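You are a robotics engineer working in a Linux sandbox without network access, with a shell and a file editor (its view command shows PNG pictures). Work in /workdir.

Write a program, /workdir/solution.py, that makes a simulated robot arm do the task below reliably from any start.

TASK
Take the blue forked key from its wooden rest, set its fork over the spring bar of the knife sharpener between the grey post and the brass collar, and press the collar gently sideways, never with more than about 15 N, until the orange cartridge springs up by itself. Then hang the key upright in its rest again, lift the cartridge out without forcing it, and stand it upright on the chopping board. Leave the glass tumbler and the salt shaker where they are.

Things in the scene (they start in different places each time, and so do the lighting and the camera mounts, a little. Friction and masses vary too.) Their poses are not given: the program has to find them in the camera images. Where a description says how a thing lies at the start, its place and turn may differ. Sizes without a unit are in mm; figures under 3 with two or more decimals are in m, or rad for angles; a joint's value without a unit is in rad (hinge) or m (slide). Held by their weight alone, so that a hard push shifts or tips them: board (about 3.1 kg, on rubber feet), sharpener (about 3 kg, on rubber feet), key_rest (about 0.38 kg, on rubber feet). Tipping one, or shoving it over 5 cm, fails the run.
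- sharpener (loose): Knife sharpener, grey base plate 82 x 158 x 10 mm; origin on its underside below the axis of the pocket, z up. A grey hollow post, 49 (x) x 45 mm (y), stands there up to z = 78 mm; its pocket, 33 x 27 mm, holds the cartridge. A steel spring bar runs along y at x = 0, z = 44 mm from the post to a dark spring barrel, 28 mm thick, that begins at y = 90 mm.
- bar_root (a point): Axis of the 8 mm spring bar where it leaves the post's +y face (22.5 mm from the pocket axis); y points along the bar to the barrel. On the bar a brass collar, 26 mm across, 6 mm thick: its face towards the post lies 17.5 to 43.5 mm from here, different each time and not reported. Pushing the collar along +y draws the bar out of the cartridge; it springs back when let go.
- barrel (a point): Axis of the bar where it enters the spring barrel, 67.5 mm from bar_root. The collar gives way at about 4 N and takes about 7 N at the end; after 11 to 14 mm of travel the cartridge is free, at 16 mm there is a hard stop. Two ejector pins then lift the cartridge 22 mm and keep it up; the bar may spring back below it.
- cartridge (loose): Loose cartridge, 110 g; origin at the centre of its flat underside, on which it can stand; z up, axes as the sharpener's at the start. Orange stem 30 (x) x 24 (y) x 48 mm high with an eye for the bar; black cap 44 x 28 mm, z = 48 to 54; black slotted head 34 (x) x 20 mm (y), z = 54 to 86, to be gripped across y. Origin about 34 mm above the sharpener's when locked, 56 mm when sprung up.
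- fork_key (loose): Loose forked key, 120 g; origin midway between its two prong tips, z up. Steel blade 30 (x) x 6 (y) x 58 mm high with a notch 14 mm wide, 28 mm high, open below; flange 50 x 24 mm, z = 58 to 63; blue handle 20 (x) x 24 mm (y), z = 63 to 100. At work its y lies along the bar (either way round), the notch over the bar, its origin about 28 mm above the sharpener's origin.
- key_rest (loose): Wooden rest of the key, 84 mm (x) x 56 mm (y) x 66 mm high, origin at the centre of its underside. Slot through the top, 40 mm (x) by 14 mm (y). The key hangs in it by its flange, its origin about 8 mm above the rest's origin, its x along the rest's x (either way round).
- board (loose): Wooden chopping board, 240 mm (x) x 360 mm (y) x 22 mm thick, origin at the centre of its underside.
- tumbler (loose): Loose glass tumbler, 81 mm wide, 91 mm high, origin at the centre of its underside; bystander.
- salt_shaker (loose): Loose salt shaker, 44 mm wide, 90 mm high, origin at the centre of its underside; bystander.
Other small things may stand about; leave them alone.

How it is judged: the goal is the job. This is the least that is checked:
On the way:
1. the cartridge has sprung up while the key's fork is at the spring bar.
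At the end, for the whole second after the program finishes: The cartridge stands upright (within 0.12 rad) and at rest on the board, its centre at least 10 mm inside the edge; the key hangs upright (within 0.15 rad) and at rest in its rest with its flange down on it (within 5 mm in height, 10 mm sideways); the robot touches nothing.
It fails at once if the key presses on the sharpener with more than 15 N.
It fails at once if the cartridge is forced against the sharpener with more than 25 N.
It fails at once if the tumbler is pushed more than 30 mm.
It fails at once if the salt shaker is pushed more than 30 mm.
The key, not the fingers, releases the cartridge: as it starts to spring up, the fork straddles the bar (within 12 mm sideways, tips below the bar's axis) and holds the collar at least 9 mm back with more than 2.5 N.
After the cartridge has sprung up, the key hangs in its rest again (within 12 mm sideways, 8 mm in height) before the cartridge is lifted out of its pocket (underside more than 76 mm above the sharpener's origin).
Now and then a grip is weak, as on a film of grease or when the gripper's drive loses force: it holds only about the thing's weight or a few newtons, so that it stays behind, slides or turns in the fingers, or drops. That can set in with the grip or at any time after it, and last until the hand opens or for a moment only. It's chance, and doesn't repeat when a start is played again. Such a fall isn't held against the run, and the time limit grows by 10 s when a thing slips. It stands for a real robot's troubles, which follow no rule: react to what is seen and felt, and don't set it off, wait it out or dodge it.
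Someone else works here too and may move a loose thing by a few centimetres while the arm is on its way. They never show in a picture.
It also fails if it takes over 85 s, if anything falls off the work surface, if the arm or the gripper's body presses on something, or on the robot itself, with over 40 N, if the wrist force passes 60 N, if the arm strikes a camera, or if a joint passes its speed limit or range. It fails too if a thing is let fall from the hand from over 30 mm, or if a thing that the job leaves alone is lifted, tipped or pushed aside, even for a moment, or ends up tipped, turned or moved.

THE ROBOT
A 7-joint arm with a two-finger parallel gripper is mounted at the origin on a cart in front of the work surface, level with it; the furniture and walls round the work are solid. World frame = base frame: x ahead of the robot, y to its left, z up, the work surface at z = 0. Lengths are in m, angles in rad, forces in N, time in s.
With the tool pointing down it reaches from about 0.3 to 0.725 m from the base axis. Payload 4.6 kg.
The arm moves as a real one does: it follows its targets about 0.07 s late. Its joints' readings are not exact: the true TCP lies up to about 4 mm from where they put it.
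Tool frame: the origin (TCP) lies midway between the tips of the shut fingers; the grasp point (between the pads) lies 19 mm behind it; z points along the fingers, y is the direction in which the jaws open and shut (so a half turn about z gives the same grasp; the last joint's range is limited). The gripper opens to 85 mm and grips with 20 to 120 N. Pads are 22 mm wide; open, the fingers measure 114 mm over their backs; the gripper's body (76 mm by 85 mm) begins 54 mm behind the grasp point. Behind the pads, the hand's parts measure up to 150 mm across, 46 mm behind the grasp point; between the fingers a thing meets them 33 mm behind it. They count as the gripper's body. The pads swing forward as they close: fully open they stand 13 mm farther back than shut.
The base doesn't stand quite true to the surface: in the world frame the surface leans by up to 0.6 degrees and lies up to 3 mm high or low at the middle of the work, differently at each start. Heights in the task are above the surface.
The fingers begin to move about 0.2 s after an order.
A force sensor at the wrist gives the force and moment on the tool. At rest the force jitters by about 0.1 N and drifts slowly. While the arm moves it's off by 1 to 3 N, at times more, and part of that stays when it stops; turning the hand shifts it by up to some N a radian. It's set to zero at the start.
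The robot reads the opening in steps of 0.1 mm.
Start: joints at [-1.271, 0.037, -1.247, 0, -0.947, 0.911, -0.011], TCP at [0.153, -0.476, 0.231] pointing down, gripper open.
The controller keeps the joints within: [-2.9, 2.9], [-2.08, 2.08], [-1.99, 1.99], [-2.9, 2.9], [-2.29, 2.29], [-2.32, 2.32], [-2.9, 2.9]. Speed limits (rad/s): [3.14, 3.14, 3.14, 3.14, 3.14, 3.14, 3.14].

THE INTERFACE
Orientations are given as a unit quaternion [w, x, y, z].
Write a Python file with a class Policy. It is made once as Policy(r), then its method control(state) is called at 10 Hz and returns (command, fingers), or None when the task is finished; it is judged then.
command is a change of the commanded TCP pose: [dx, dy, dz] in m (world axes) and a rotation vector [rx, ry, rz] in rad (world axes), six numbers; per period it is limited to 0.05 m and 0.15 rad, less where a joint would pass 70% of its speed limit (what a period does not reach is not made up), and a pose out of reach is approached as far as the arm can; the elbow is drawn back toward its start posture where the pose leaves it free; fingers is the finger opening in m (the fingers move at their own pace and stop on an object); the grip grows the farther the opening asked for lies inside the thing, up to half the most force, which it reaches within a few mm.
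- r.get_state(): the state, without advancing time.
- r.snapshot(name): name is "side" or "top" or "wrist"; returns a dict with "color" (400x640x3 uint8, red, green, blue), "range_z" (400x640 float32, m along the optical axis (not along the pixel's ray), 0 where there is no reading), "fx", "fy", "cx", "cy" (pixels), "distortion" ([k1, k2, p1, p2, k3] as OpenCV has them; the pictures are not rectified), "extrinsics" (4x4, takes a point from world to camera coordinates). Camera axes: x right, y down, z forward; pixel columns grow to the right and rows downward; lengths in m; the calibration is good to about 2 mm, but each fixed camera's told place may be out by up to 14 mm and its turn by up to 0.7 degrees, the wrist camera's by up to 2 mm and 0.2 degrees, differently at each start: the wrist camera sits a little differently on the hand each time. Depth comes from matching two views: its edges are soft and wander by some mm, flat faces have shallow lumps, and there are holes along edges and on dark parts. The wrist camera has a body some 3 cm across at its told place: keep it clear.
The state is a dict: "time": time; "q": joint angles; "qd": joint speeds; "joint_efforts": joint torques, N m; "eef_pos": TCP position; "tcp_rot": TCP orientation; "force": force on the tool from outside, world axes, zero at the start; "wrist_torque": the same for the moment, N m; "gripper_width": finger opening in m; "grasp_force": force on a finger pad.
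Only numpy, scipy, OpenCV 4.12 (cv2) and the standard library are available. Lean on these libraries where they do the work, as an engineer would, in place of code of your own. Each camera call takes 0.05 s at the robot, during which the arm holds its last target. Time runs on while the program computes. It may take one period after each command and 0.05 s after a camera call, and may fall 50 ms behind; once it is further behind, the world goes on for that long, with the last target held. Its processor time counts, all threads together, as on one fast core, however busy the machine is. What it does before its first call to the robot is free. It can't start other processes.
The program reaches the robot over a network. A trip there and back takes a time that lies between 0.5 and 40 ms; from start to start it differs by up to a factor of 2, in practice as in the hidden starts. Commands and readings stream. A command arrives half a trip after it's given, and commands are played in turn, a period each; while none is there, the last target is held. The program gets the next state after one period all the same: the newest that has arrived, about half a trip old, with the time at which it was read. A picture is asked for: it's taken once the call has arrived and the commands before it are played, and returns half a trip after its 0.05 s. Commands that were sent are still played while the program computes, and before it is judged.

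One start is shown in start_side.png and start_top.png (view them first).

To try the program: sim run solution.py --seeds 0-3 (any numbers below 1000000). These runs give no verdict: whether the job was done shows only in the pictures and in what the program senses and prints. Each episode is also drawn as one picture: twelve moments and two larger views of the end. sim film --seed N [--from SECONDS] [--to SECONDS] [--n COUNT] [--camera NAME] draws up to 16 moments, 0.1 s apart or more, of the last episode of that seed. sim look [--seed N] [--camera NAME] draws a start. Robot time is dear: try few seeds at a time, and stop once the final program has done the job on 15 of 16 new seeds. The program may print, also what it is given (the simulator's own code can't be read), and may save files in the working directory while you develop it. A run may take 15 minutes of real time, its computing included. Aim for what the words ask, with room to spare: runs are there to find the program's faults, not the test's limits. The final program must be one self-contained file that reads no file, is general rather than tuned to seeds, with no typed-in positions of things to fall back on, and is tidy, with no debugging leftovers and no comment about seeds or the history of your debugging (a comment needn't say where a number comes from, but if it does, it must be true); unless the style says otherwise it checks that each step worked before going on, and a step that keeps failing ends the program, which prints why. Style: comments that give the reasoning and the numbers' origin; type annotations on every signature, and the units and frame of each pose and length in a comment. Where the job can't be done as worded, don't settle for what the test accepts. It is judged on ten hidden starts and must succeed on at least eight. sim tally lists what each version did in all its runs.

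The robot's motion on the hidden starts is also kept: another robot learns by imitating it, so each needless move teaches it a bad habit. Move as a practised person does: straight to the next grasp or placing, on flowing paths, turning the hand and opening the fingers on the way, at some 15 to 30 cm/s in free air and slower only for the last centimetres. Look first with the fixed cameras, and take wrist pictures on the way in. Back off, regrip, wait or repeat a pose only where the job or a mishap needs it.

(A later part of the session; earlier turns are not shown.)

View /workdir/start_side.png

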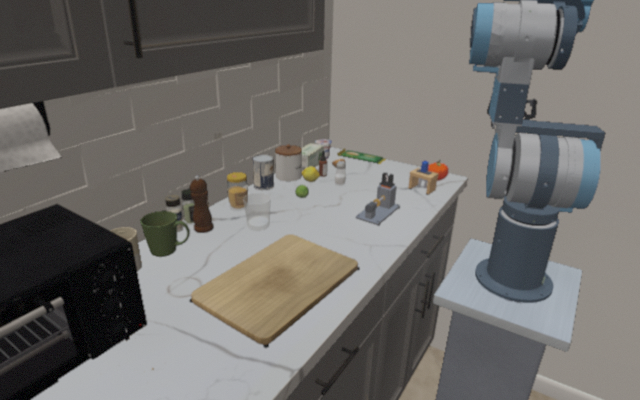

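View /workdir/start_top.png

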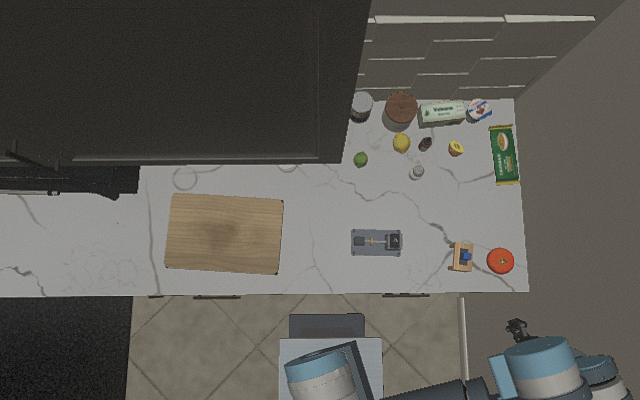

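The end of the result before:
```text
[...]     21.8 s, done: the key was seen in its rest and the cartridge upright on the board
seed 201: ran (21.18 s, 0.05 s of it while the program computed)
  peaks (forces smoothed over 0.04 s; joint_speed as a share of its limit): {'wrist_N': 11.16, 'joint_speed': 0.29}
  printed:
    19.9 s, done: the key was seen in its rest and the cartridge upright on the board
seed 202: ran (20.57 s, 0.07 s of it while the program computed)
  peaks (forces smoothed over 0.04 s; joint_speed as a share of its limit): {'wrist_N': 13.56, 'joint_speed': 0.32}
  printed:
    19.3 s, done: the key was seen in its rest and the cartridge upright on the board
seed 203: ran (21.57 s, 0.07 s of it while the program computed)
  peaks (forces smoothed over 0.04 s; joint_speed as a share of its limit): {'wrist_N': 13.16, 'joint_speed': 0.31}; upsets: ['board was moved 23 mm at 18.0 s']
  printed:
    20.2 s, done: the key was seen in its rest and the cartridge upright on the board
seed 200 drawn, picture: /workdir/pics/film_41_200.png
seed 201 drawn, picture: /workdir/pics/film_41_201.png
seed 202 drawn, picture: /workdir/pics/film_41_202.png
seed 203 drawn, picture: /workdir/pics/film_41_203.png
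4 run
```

```bash
cd /workdir && cat > ends.py <<'E'
import sys,cv2,numpy as np,glob
ims=[]
for s in sys.argv[1:]:
    f=max(glob.glob(f'pics/film_*_{s}.png'),key=lambda f:int(f.split('_')[1])); m=cv2.imread(f); e=m[675:].copy(); cv2.putText(e,s,(10,60),0,1,(0,0,255),2); ims.append(e)
if len(ims)%2: ims.append(ims[0]*0)
cv2.imwrite('m.png',np.vstack([np.hstack(ims[i:i+2]) for i in range(0,len(ims),2)]))
E
python3 ends.py 200 201 202 203
```

View /workdir/m.png

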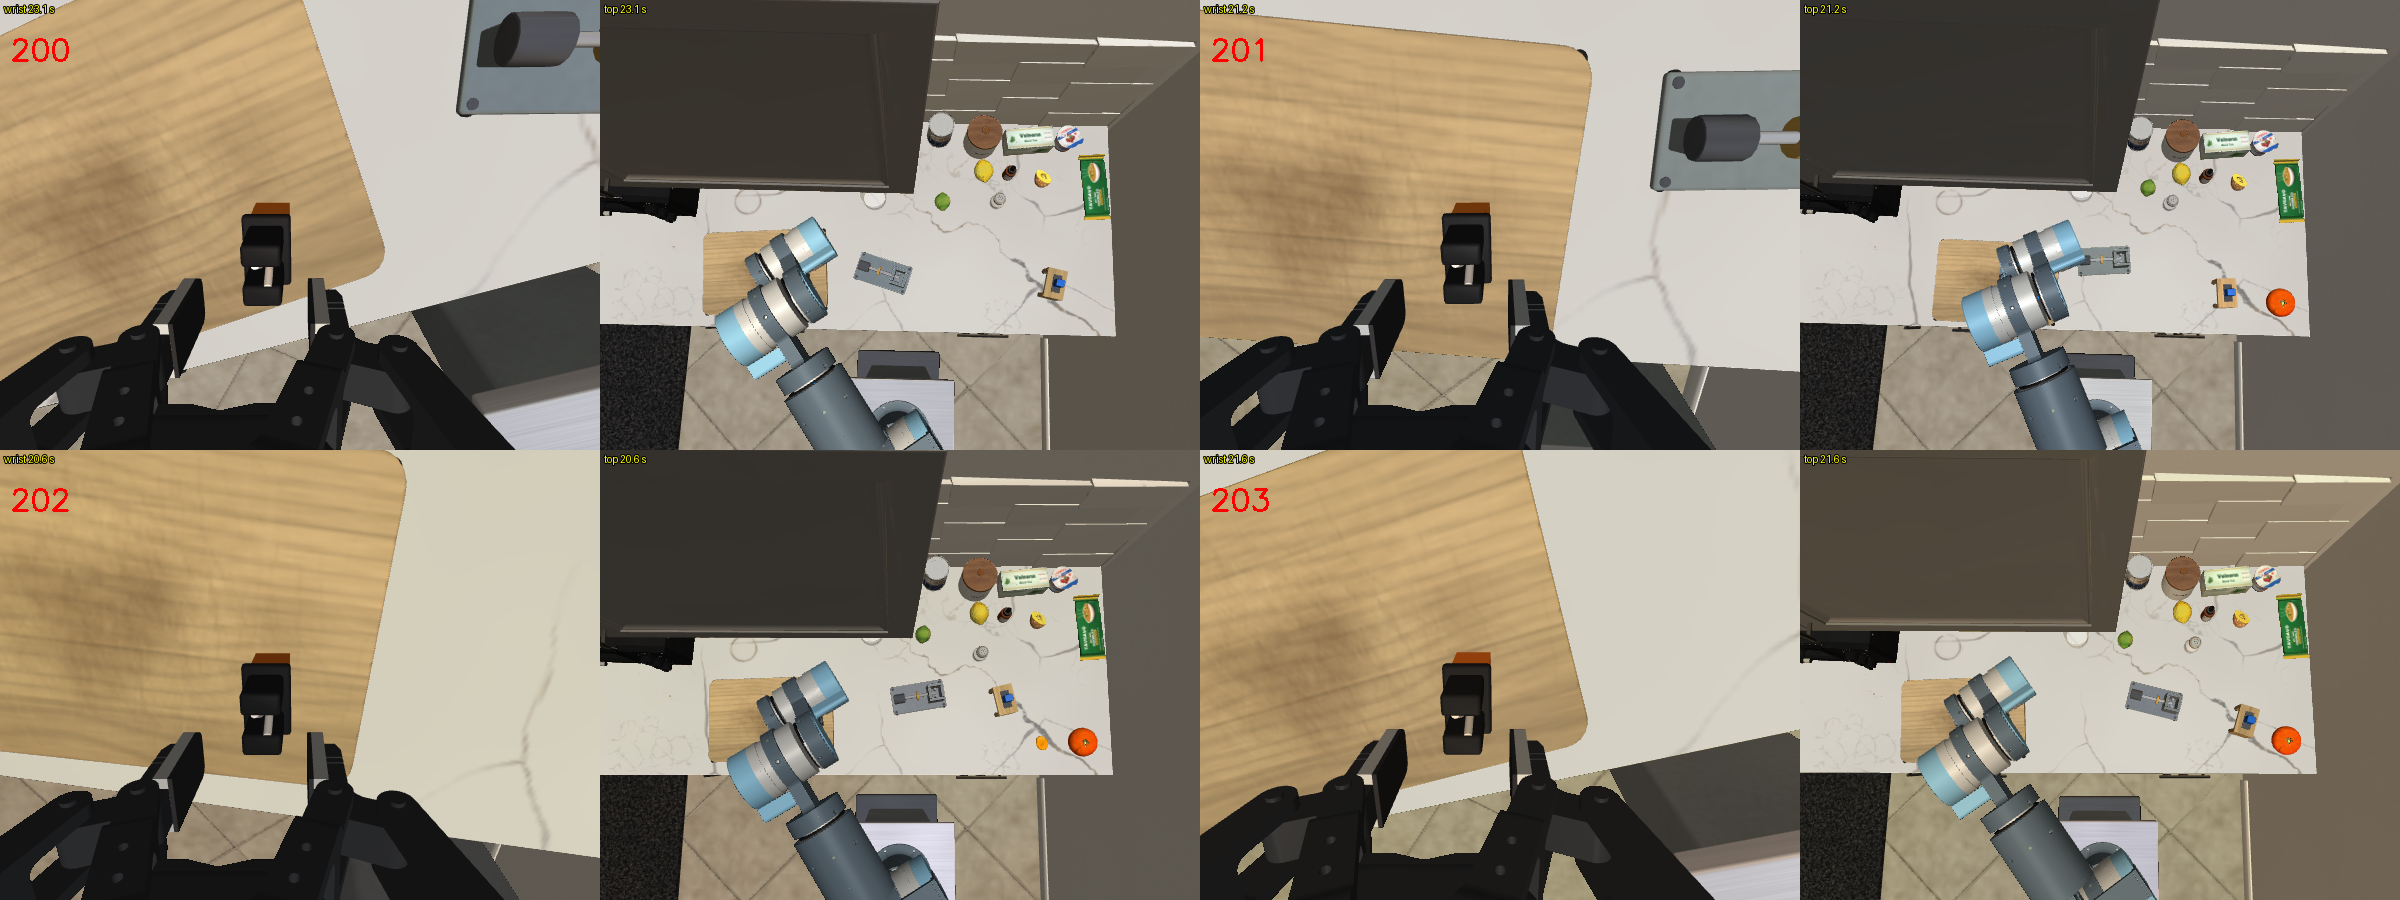

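```bash
cd /workdir && sim run solution.py --seeds 204-207 && python3 ends.py 204 205 206 207
```

```text
seed 204: ran (24.62 s, 0.06 s of it while the program computed)
  peaks (forces smoothed over 0.04 s; joint_speed as a share of its limit): {'wrist_N': 14.0, 'joint_speed': 0.39}
  printed:
    3.6 s, take_key: the key cannot be made out in the hand
    3.8 s, back_off: the key slid out of the fingers
    23.3 s, done: the key was seen in its rest and the cartridge upright on the board
seed 205: ran (24.03 s, 0.15 s of it while the program computed)
  peaks (forces smoothed over 0.04 s; joint_speed as a share of its limit): {'wrist_N': 16.88, 'joint_speed': 0.28}; upsets: ['board was moved 21 mm at 20.7 s']
  printed:
    3.1 s, take_key: the key cannot be made out in the hand
    3.4 s, back_off: the key slid out of the fingers
    22.7 s, done: the key was seen in its rest and the cartridge upright on the board
seed 206: ran (22.24 s, 0.32 s of it while the program computed)
  peaks (forces smoothed over 0.04 s; joint_speed as a share of its limit): {'wrist_N': 8.12, 'joint_speed': 0.33}; upsets: ['board was moved 22 mm at 18.4 s']
  printed:
    20.9 s, done: the key was seen in its rest and the cartridge upright on the board
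seed 207: ran (21.16 s, 0.07 s of it while the program computed)
  peaks (forces smoothed over 0.04 s; joint_speed as a share of its limit): {'wrist_N': 10.98, 'joint_speed': 0.32}; upsets: ['board was moved 16 mm at 17.5 s']
  printed:
    19.8 s, done: the key was seen in its rest and the cartridge upright on the board
seed 204 drawn, picture: /workdir/pics/film_45_204.png
seed 205 drawn, picture: /workdir/pics/film_45_205.png
seed 206 drawn, picture: /workdir/pics/film_45_206.png
seed 207 drawn, picture: /workdir/pics/film_45_207.png
4 run
```

View /workdir/m.png

```bash
cd /workdir && sim film --seed 205 --from 2.4 --to 6.9 --n 16 --camera wrist; sim tally | tail -3
```

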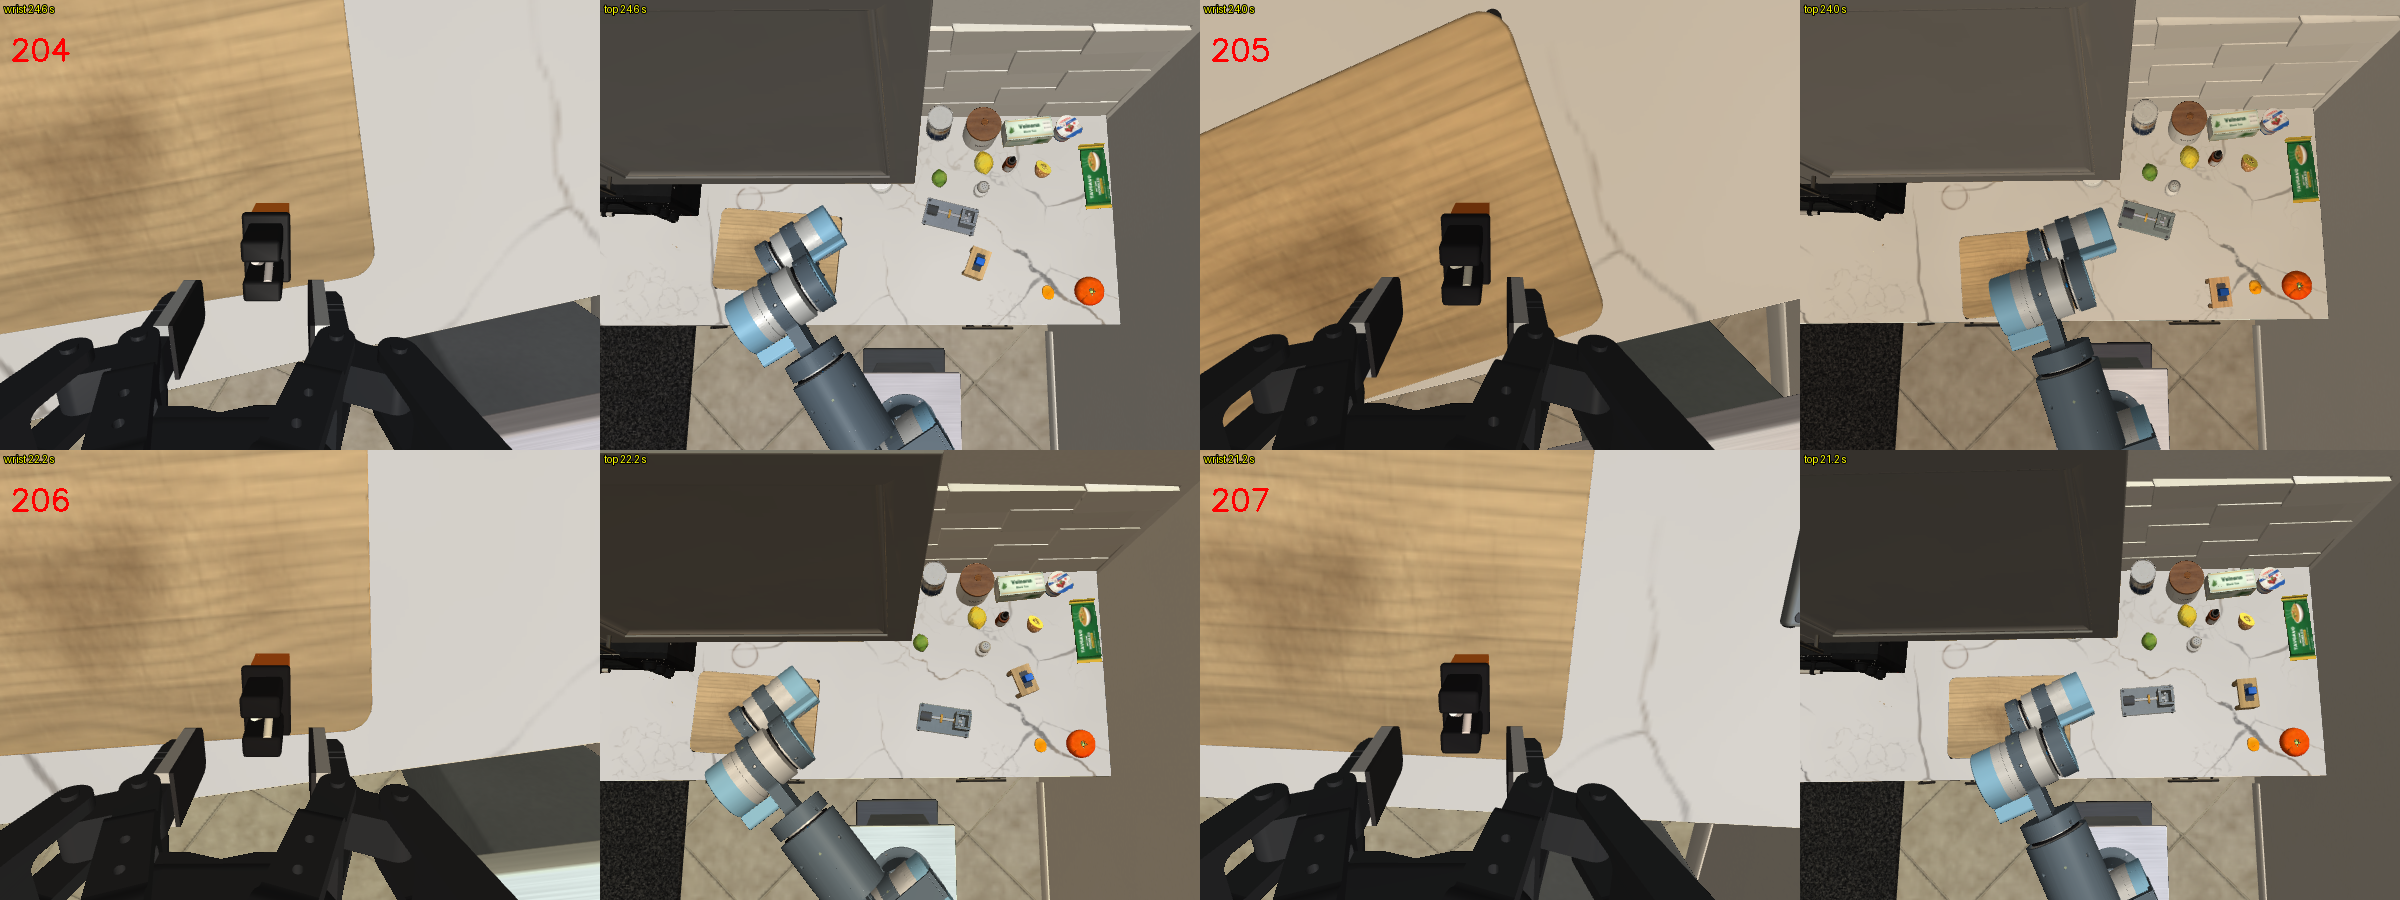

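```text
picture: /workdir/pics/part_3_205.png
version 14, dev.py: 2 runs, on seeds 20,101; peak wrist force 14 N, highest fall 0 mm, largest shift of a thing to be left alone 0 mm
version 15, dev.py: 2 runs, on seeds 100,103; peak wrist force 13 N, highest fall 0 mm, largest shift of a thing to be left alone 0 mm
version 16, solution.py as it stands: 8 runs, on seeds 200-207; peak wrist force 17 N, highest fall 0 mm, largest shift of a thing to be left alone 0 mm
```

View /workdir/pics/part_3_205.png

```bash
cd /workdir && sim run solution.py --seeds 208-211 && python3 ends.py 208 209 210 211
```

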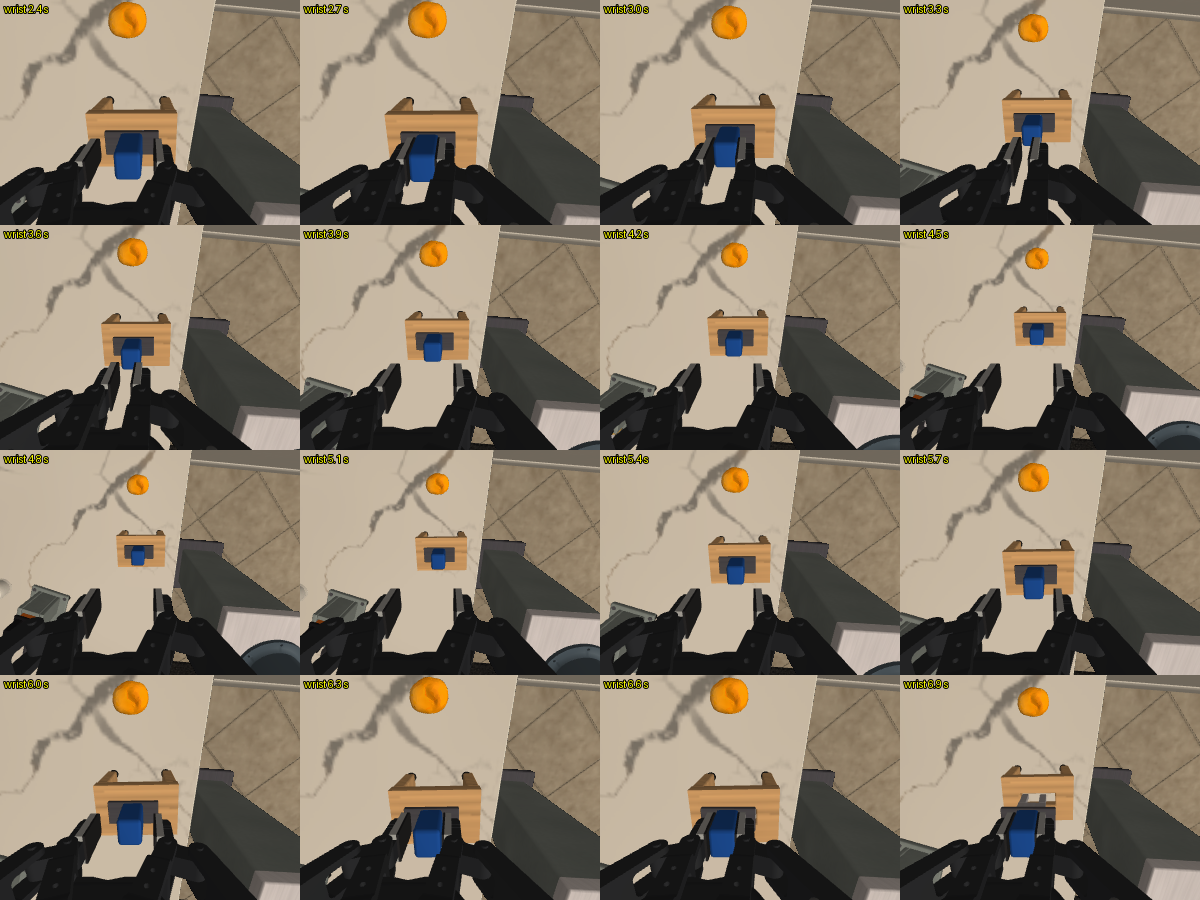

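```text
seed 208: ran (21.6 s, 0.06 s of it while the program computed)
  peaks (forces smoothed over 0.04 s; joint_speed as a share of its limit): {'wrist_N': 12.52, 'joint_speed': 0.28}
  printed:
    20.3 s, done: the key was seen in its rest and the cartridge upright on the board
seed 209: ran (20.57 s, 0.08 s of it while the program computed)
  peaks (forces smoothed over 0.04 s; joint_speed as a share of its limit): {'wrist_N': 13.36, 'joint_speed': 0.4}
  printed:
    19.2 s, done: the key was seen in its rest and the cartridge upright on the board
seed 210: ran (21.34 s, 0.09 s of it while the program computed)
  peaks (forces smoothed over 0.04 s; joint_speed as a share of its limit): {'wrist_N': 12.43, 'joint_speed': 0.25}; upsets: ['board was moved 23 mm at 17.7 s']
  printed:
    20.0 s, done: the key was seen in its rest and the cartridge upright on the board
seed 211: ran (21.92 s)
  peaks (forces smoothed over 0.04 s; joint_speed as a share of its limit): {'wrist_N': 14.31, 'joint_speed': 0.37}; upsets: ['board was moved 22 mm at 18.4 s']
  printed:
    20.6 s, done: the key was seen in its rest and the cartridge upright on the board
seed 208 drawn, picture: /workdir/pics/film_49_208.png
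seed 209 drawn, picture: /workdir/pics/film_49_209.png
seed 210 drawn, picture: /workdir/pics/film_49_210.png
seed 211 drawn, picture: /workdir/pics/film_49_211.png
4 run
```

View /workdir/m.png

```bash
cd /workdir && sim run solution.py --seeds 212-215
```

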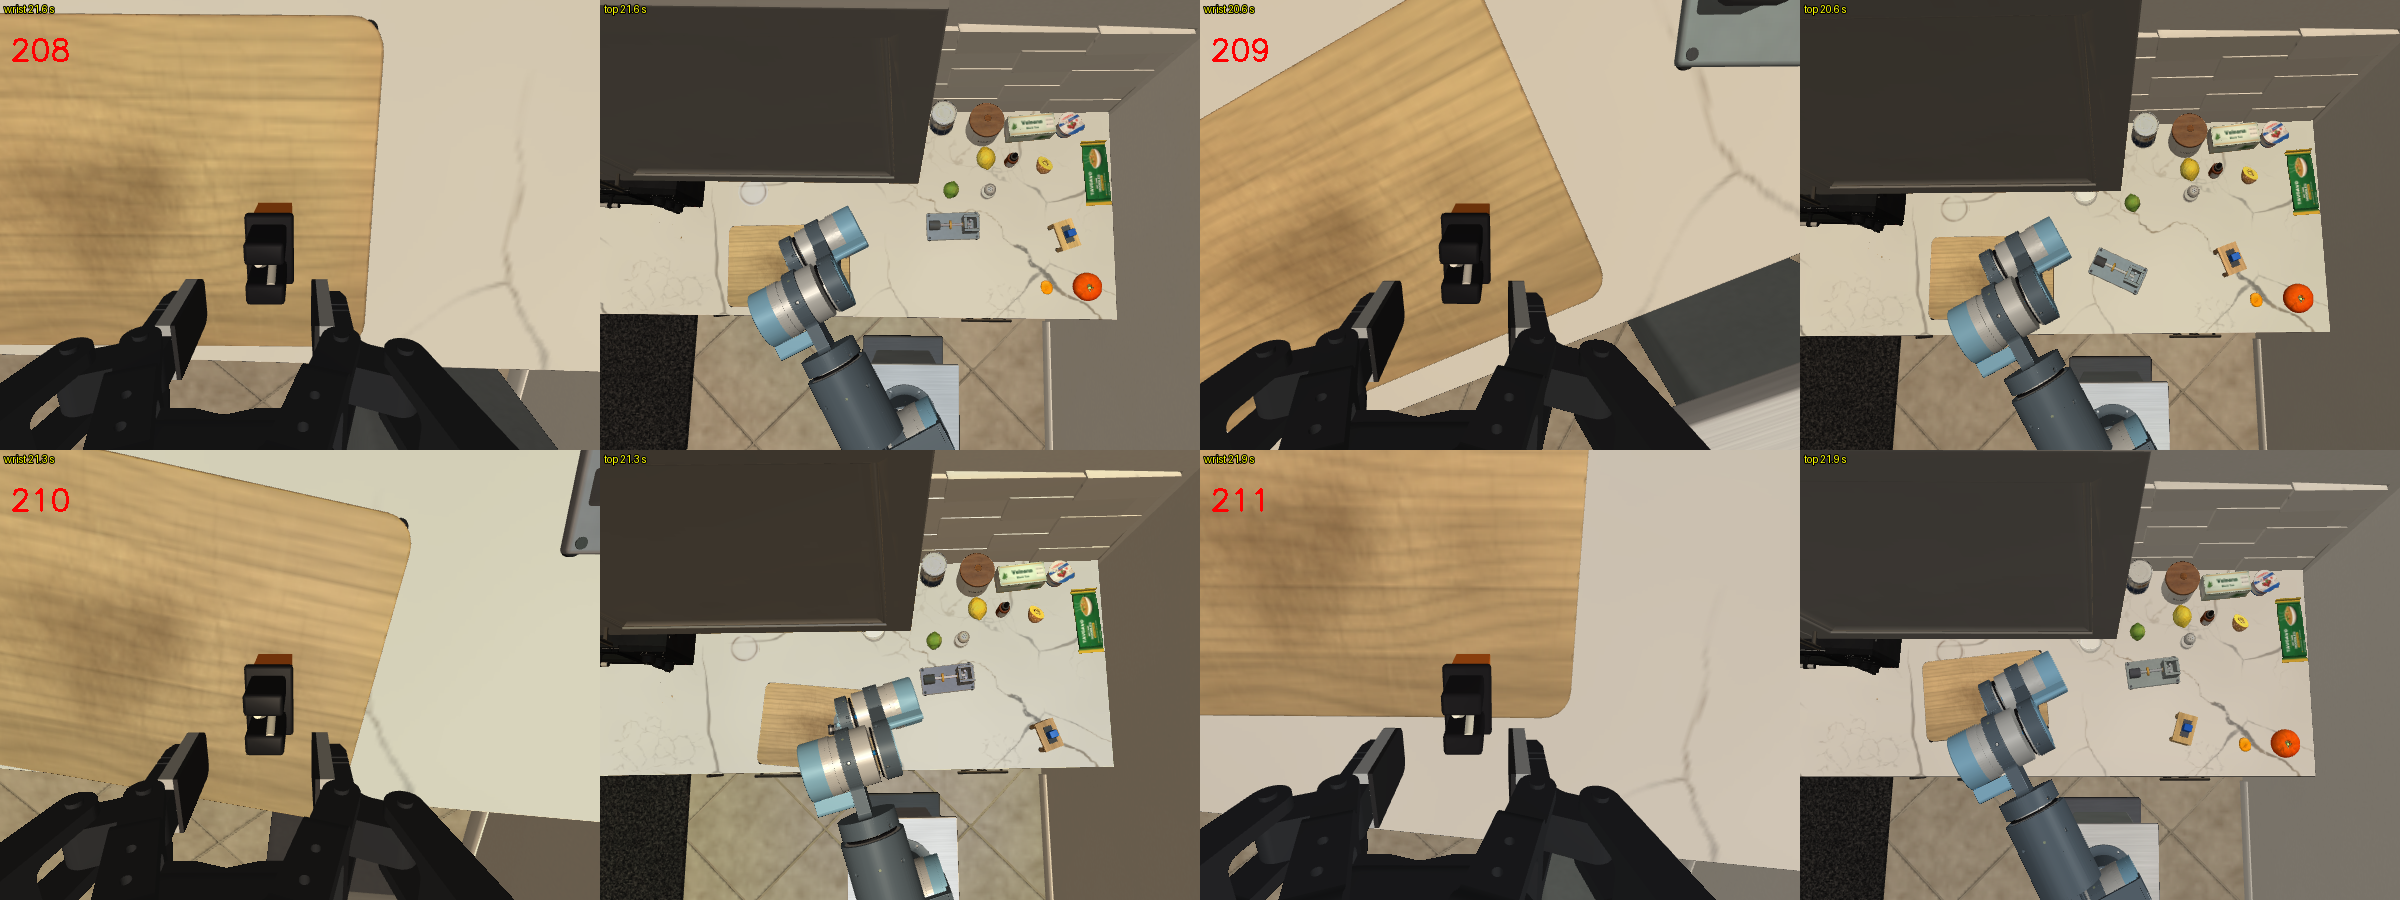

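```text
seed 212: ran (22.04 s)
  peaks (forces smoothed over 0.04 s; joint_speed as a share of its limit): {'wrist_N': 12.05, 'joint_speed': 0.34}
  printed:
    20.7 s, done: the key was seen in its rest and the cartridge upright on the board
seed 213: ran (38.76 s, 0.08 s of it while the program computed)
  peaks (forces smoothed over 0.04 s; joint_speed as a share of its limit): {'wrist_N': 11.18, 'joint_speed': 0.29}
  printed:
    8.7 s, unlock: the cartridge did not spring up
    15.7 s, take_key: the key cannot be made out in the hand
    15.9 s, back_off: the key slid out of the fingers
    37.4 s, done: the key was seen in its rest and the cartridge upright on the board
seed 214: ran (20.49 s)
  peaks (forces smoothed over 0.04 s; joint_speed as a share of its limit): {'wrist_N': 14.59, 'joint_speed': 0.37}; upsets: ['board was moved 24 mm at 16.9 s']
  printed:
    19.2 s, done: the key was seen in its rest and the cartridge upright on the board
seed 215: ran (21.03 s, 0.12 s of it while the program computed)
  peaks (forces smoothed over 0.04 s; joint_speed as a share of its limit): {'wrist_N': 15.04, 'joint_speed': 0.39}; upsets: ['board was moved 25 mm at 17.1 s']
  printed:
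    19.7 s, done: the key was seen in its rest and the cartridge upright on the board
seed 212 drawn, picture: /workdir/pics/film_53_212.png
seed 213 drawn, picture: /workdir/pics/film_53_213.png
seed 214 drawn, picture: /workdir/pics/film_53_214.png
seed 215 drawn, picture: /workdir/pics/film_53_215.png
4 run
```

```bash
cd /workdir && python3 ends.py 212 213 214 215; sim film --seed 213 --from 5.8 --to 8.8 --n 16 --camera wrist; sim tally | tail -2; cmp solution.py v2.py && echo same
```

View /workdir/m.png

```text
picture: /workdir/pics/part_4_213.png
version 15, dev.py: 2 runs, on seeds 100,103; peak wrist force 13 N, highest fall 0 mm, largest shift of a thing to be left alone 0 mm
version 16, solution.py as it stands: 16 runs, on seeds 200-215; peak wrist force 17 N, highest fall 0 mm, largest shift of a thing to be left alone 0 mm
same
```

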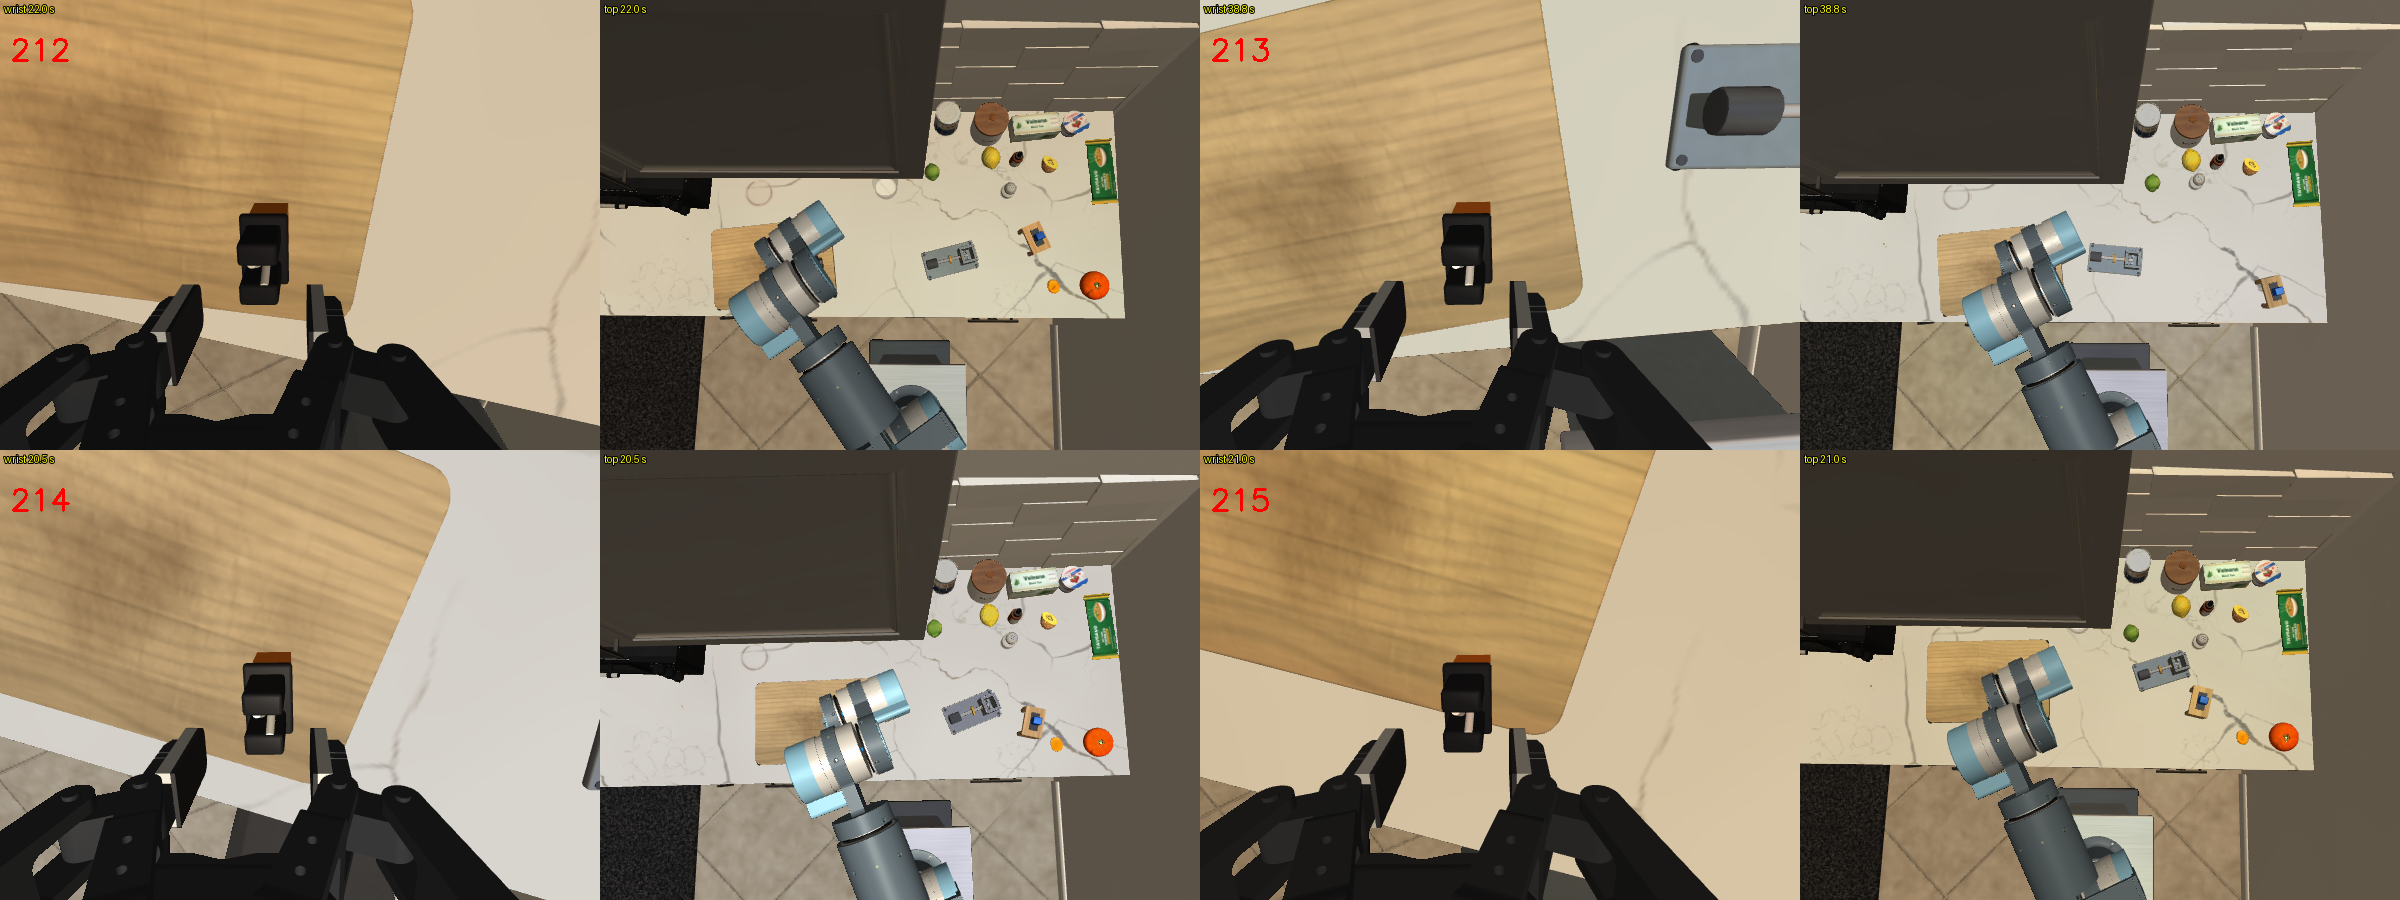

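View /workdir/pics/part_4_213.png

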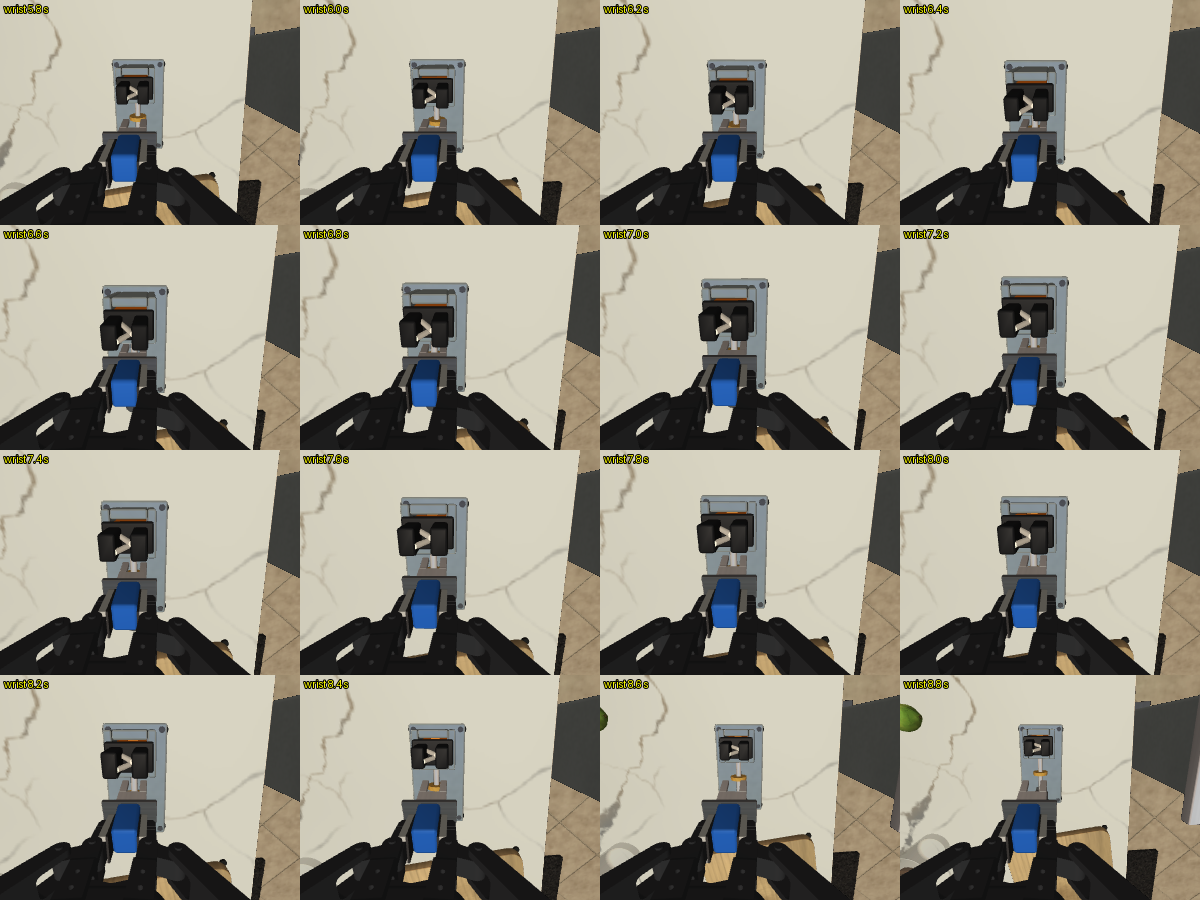

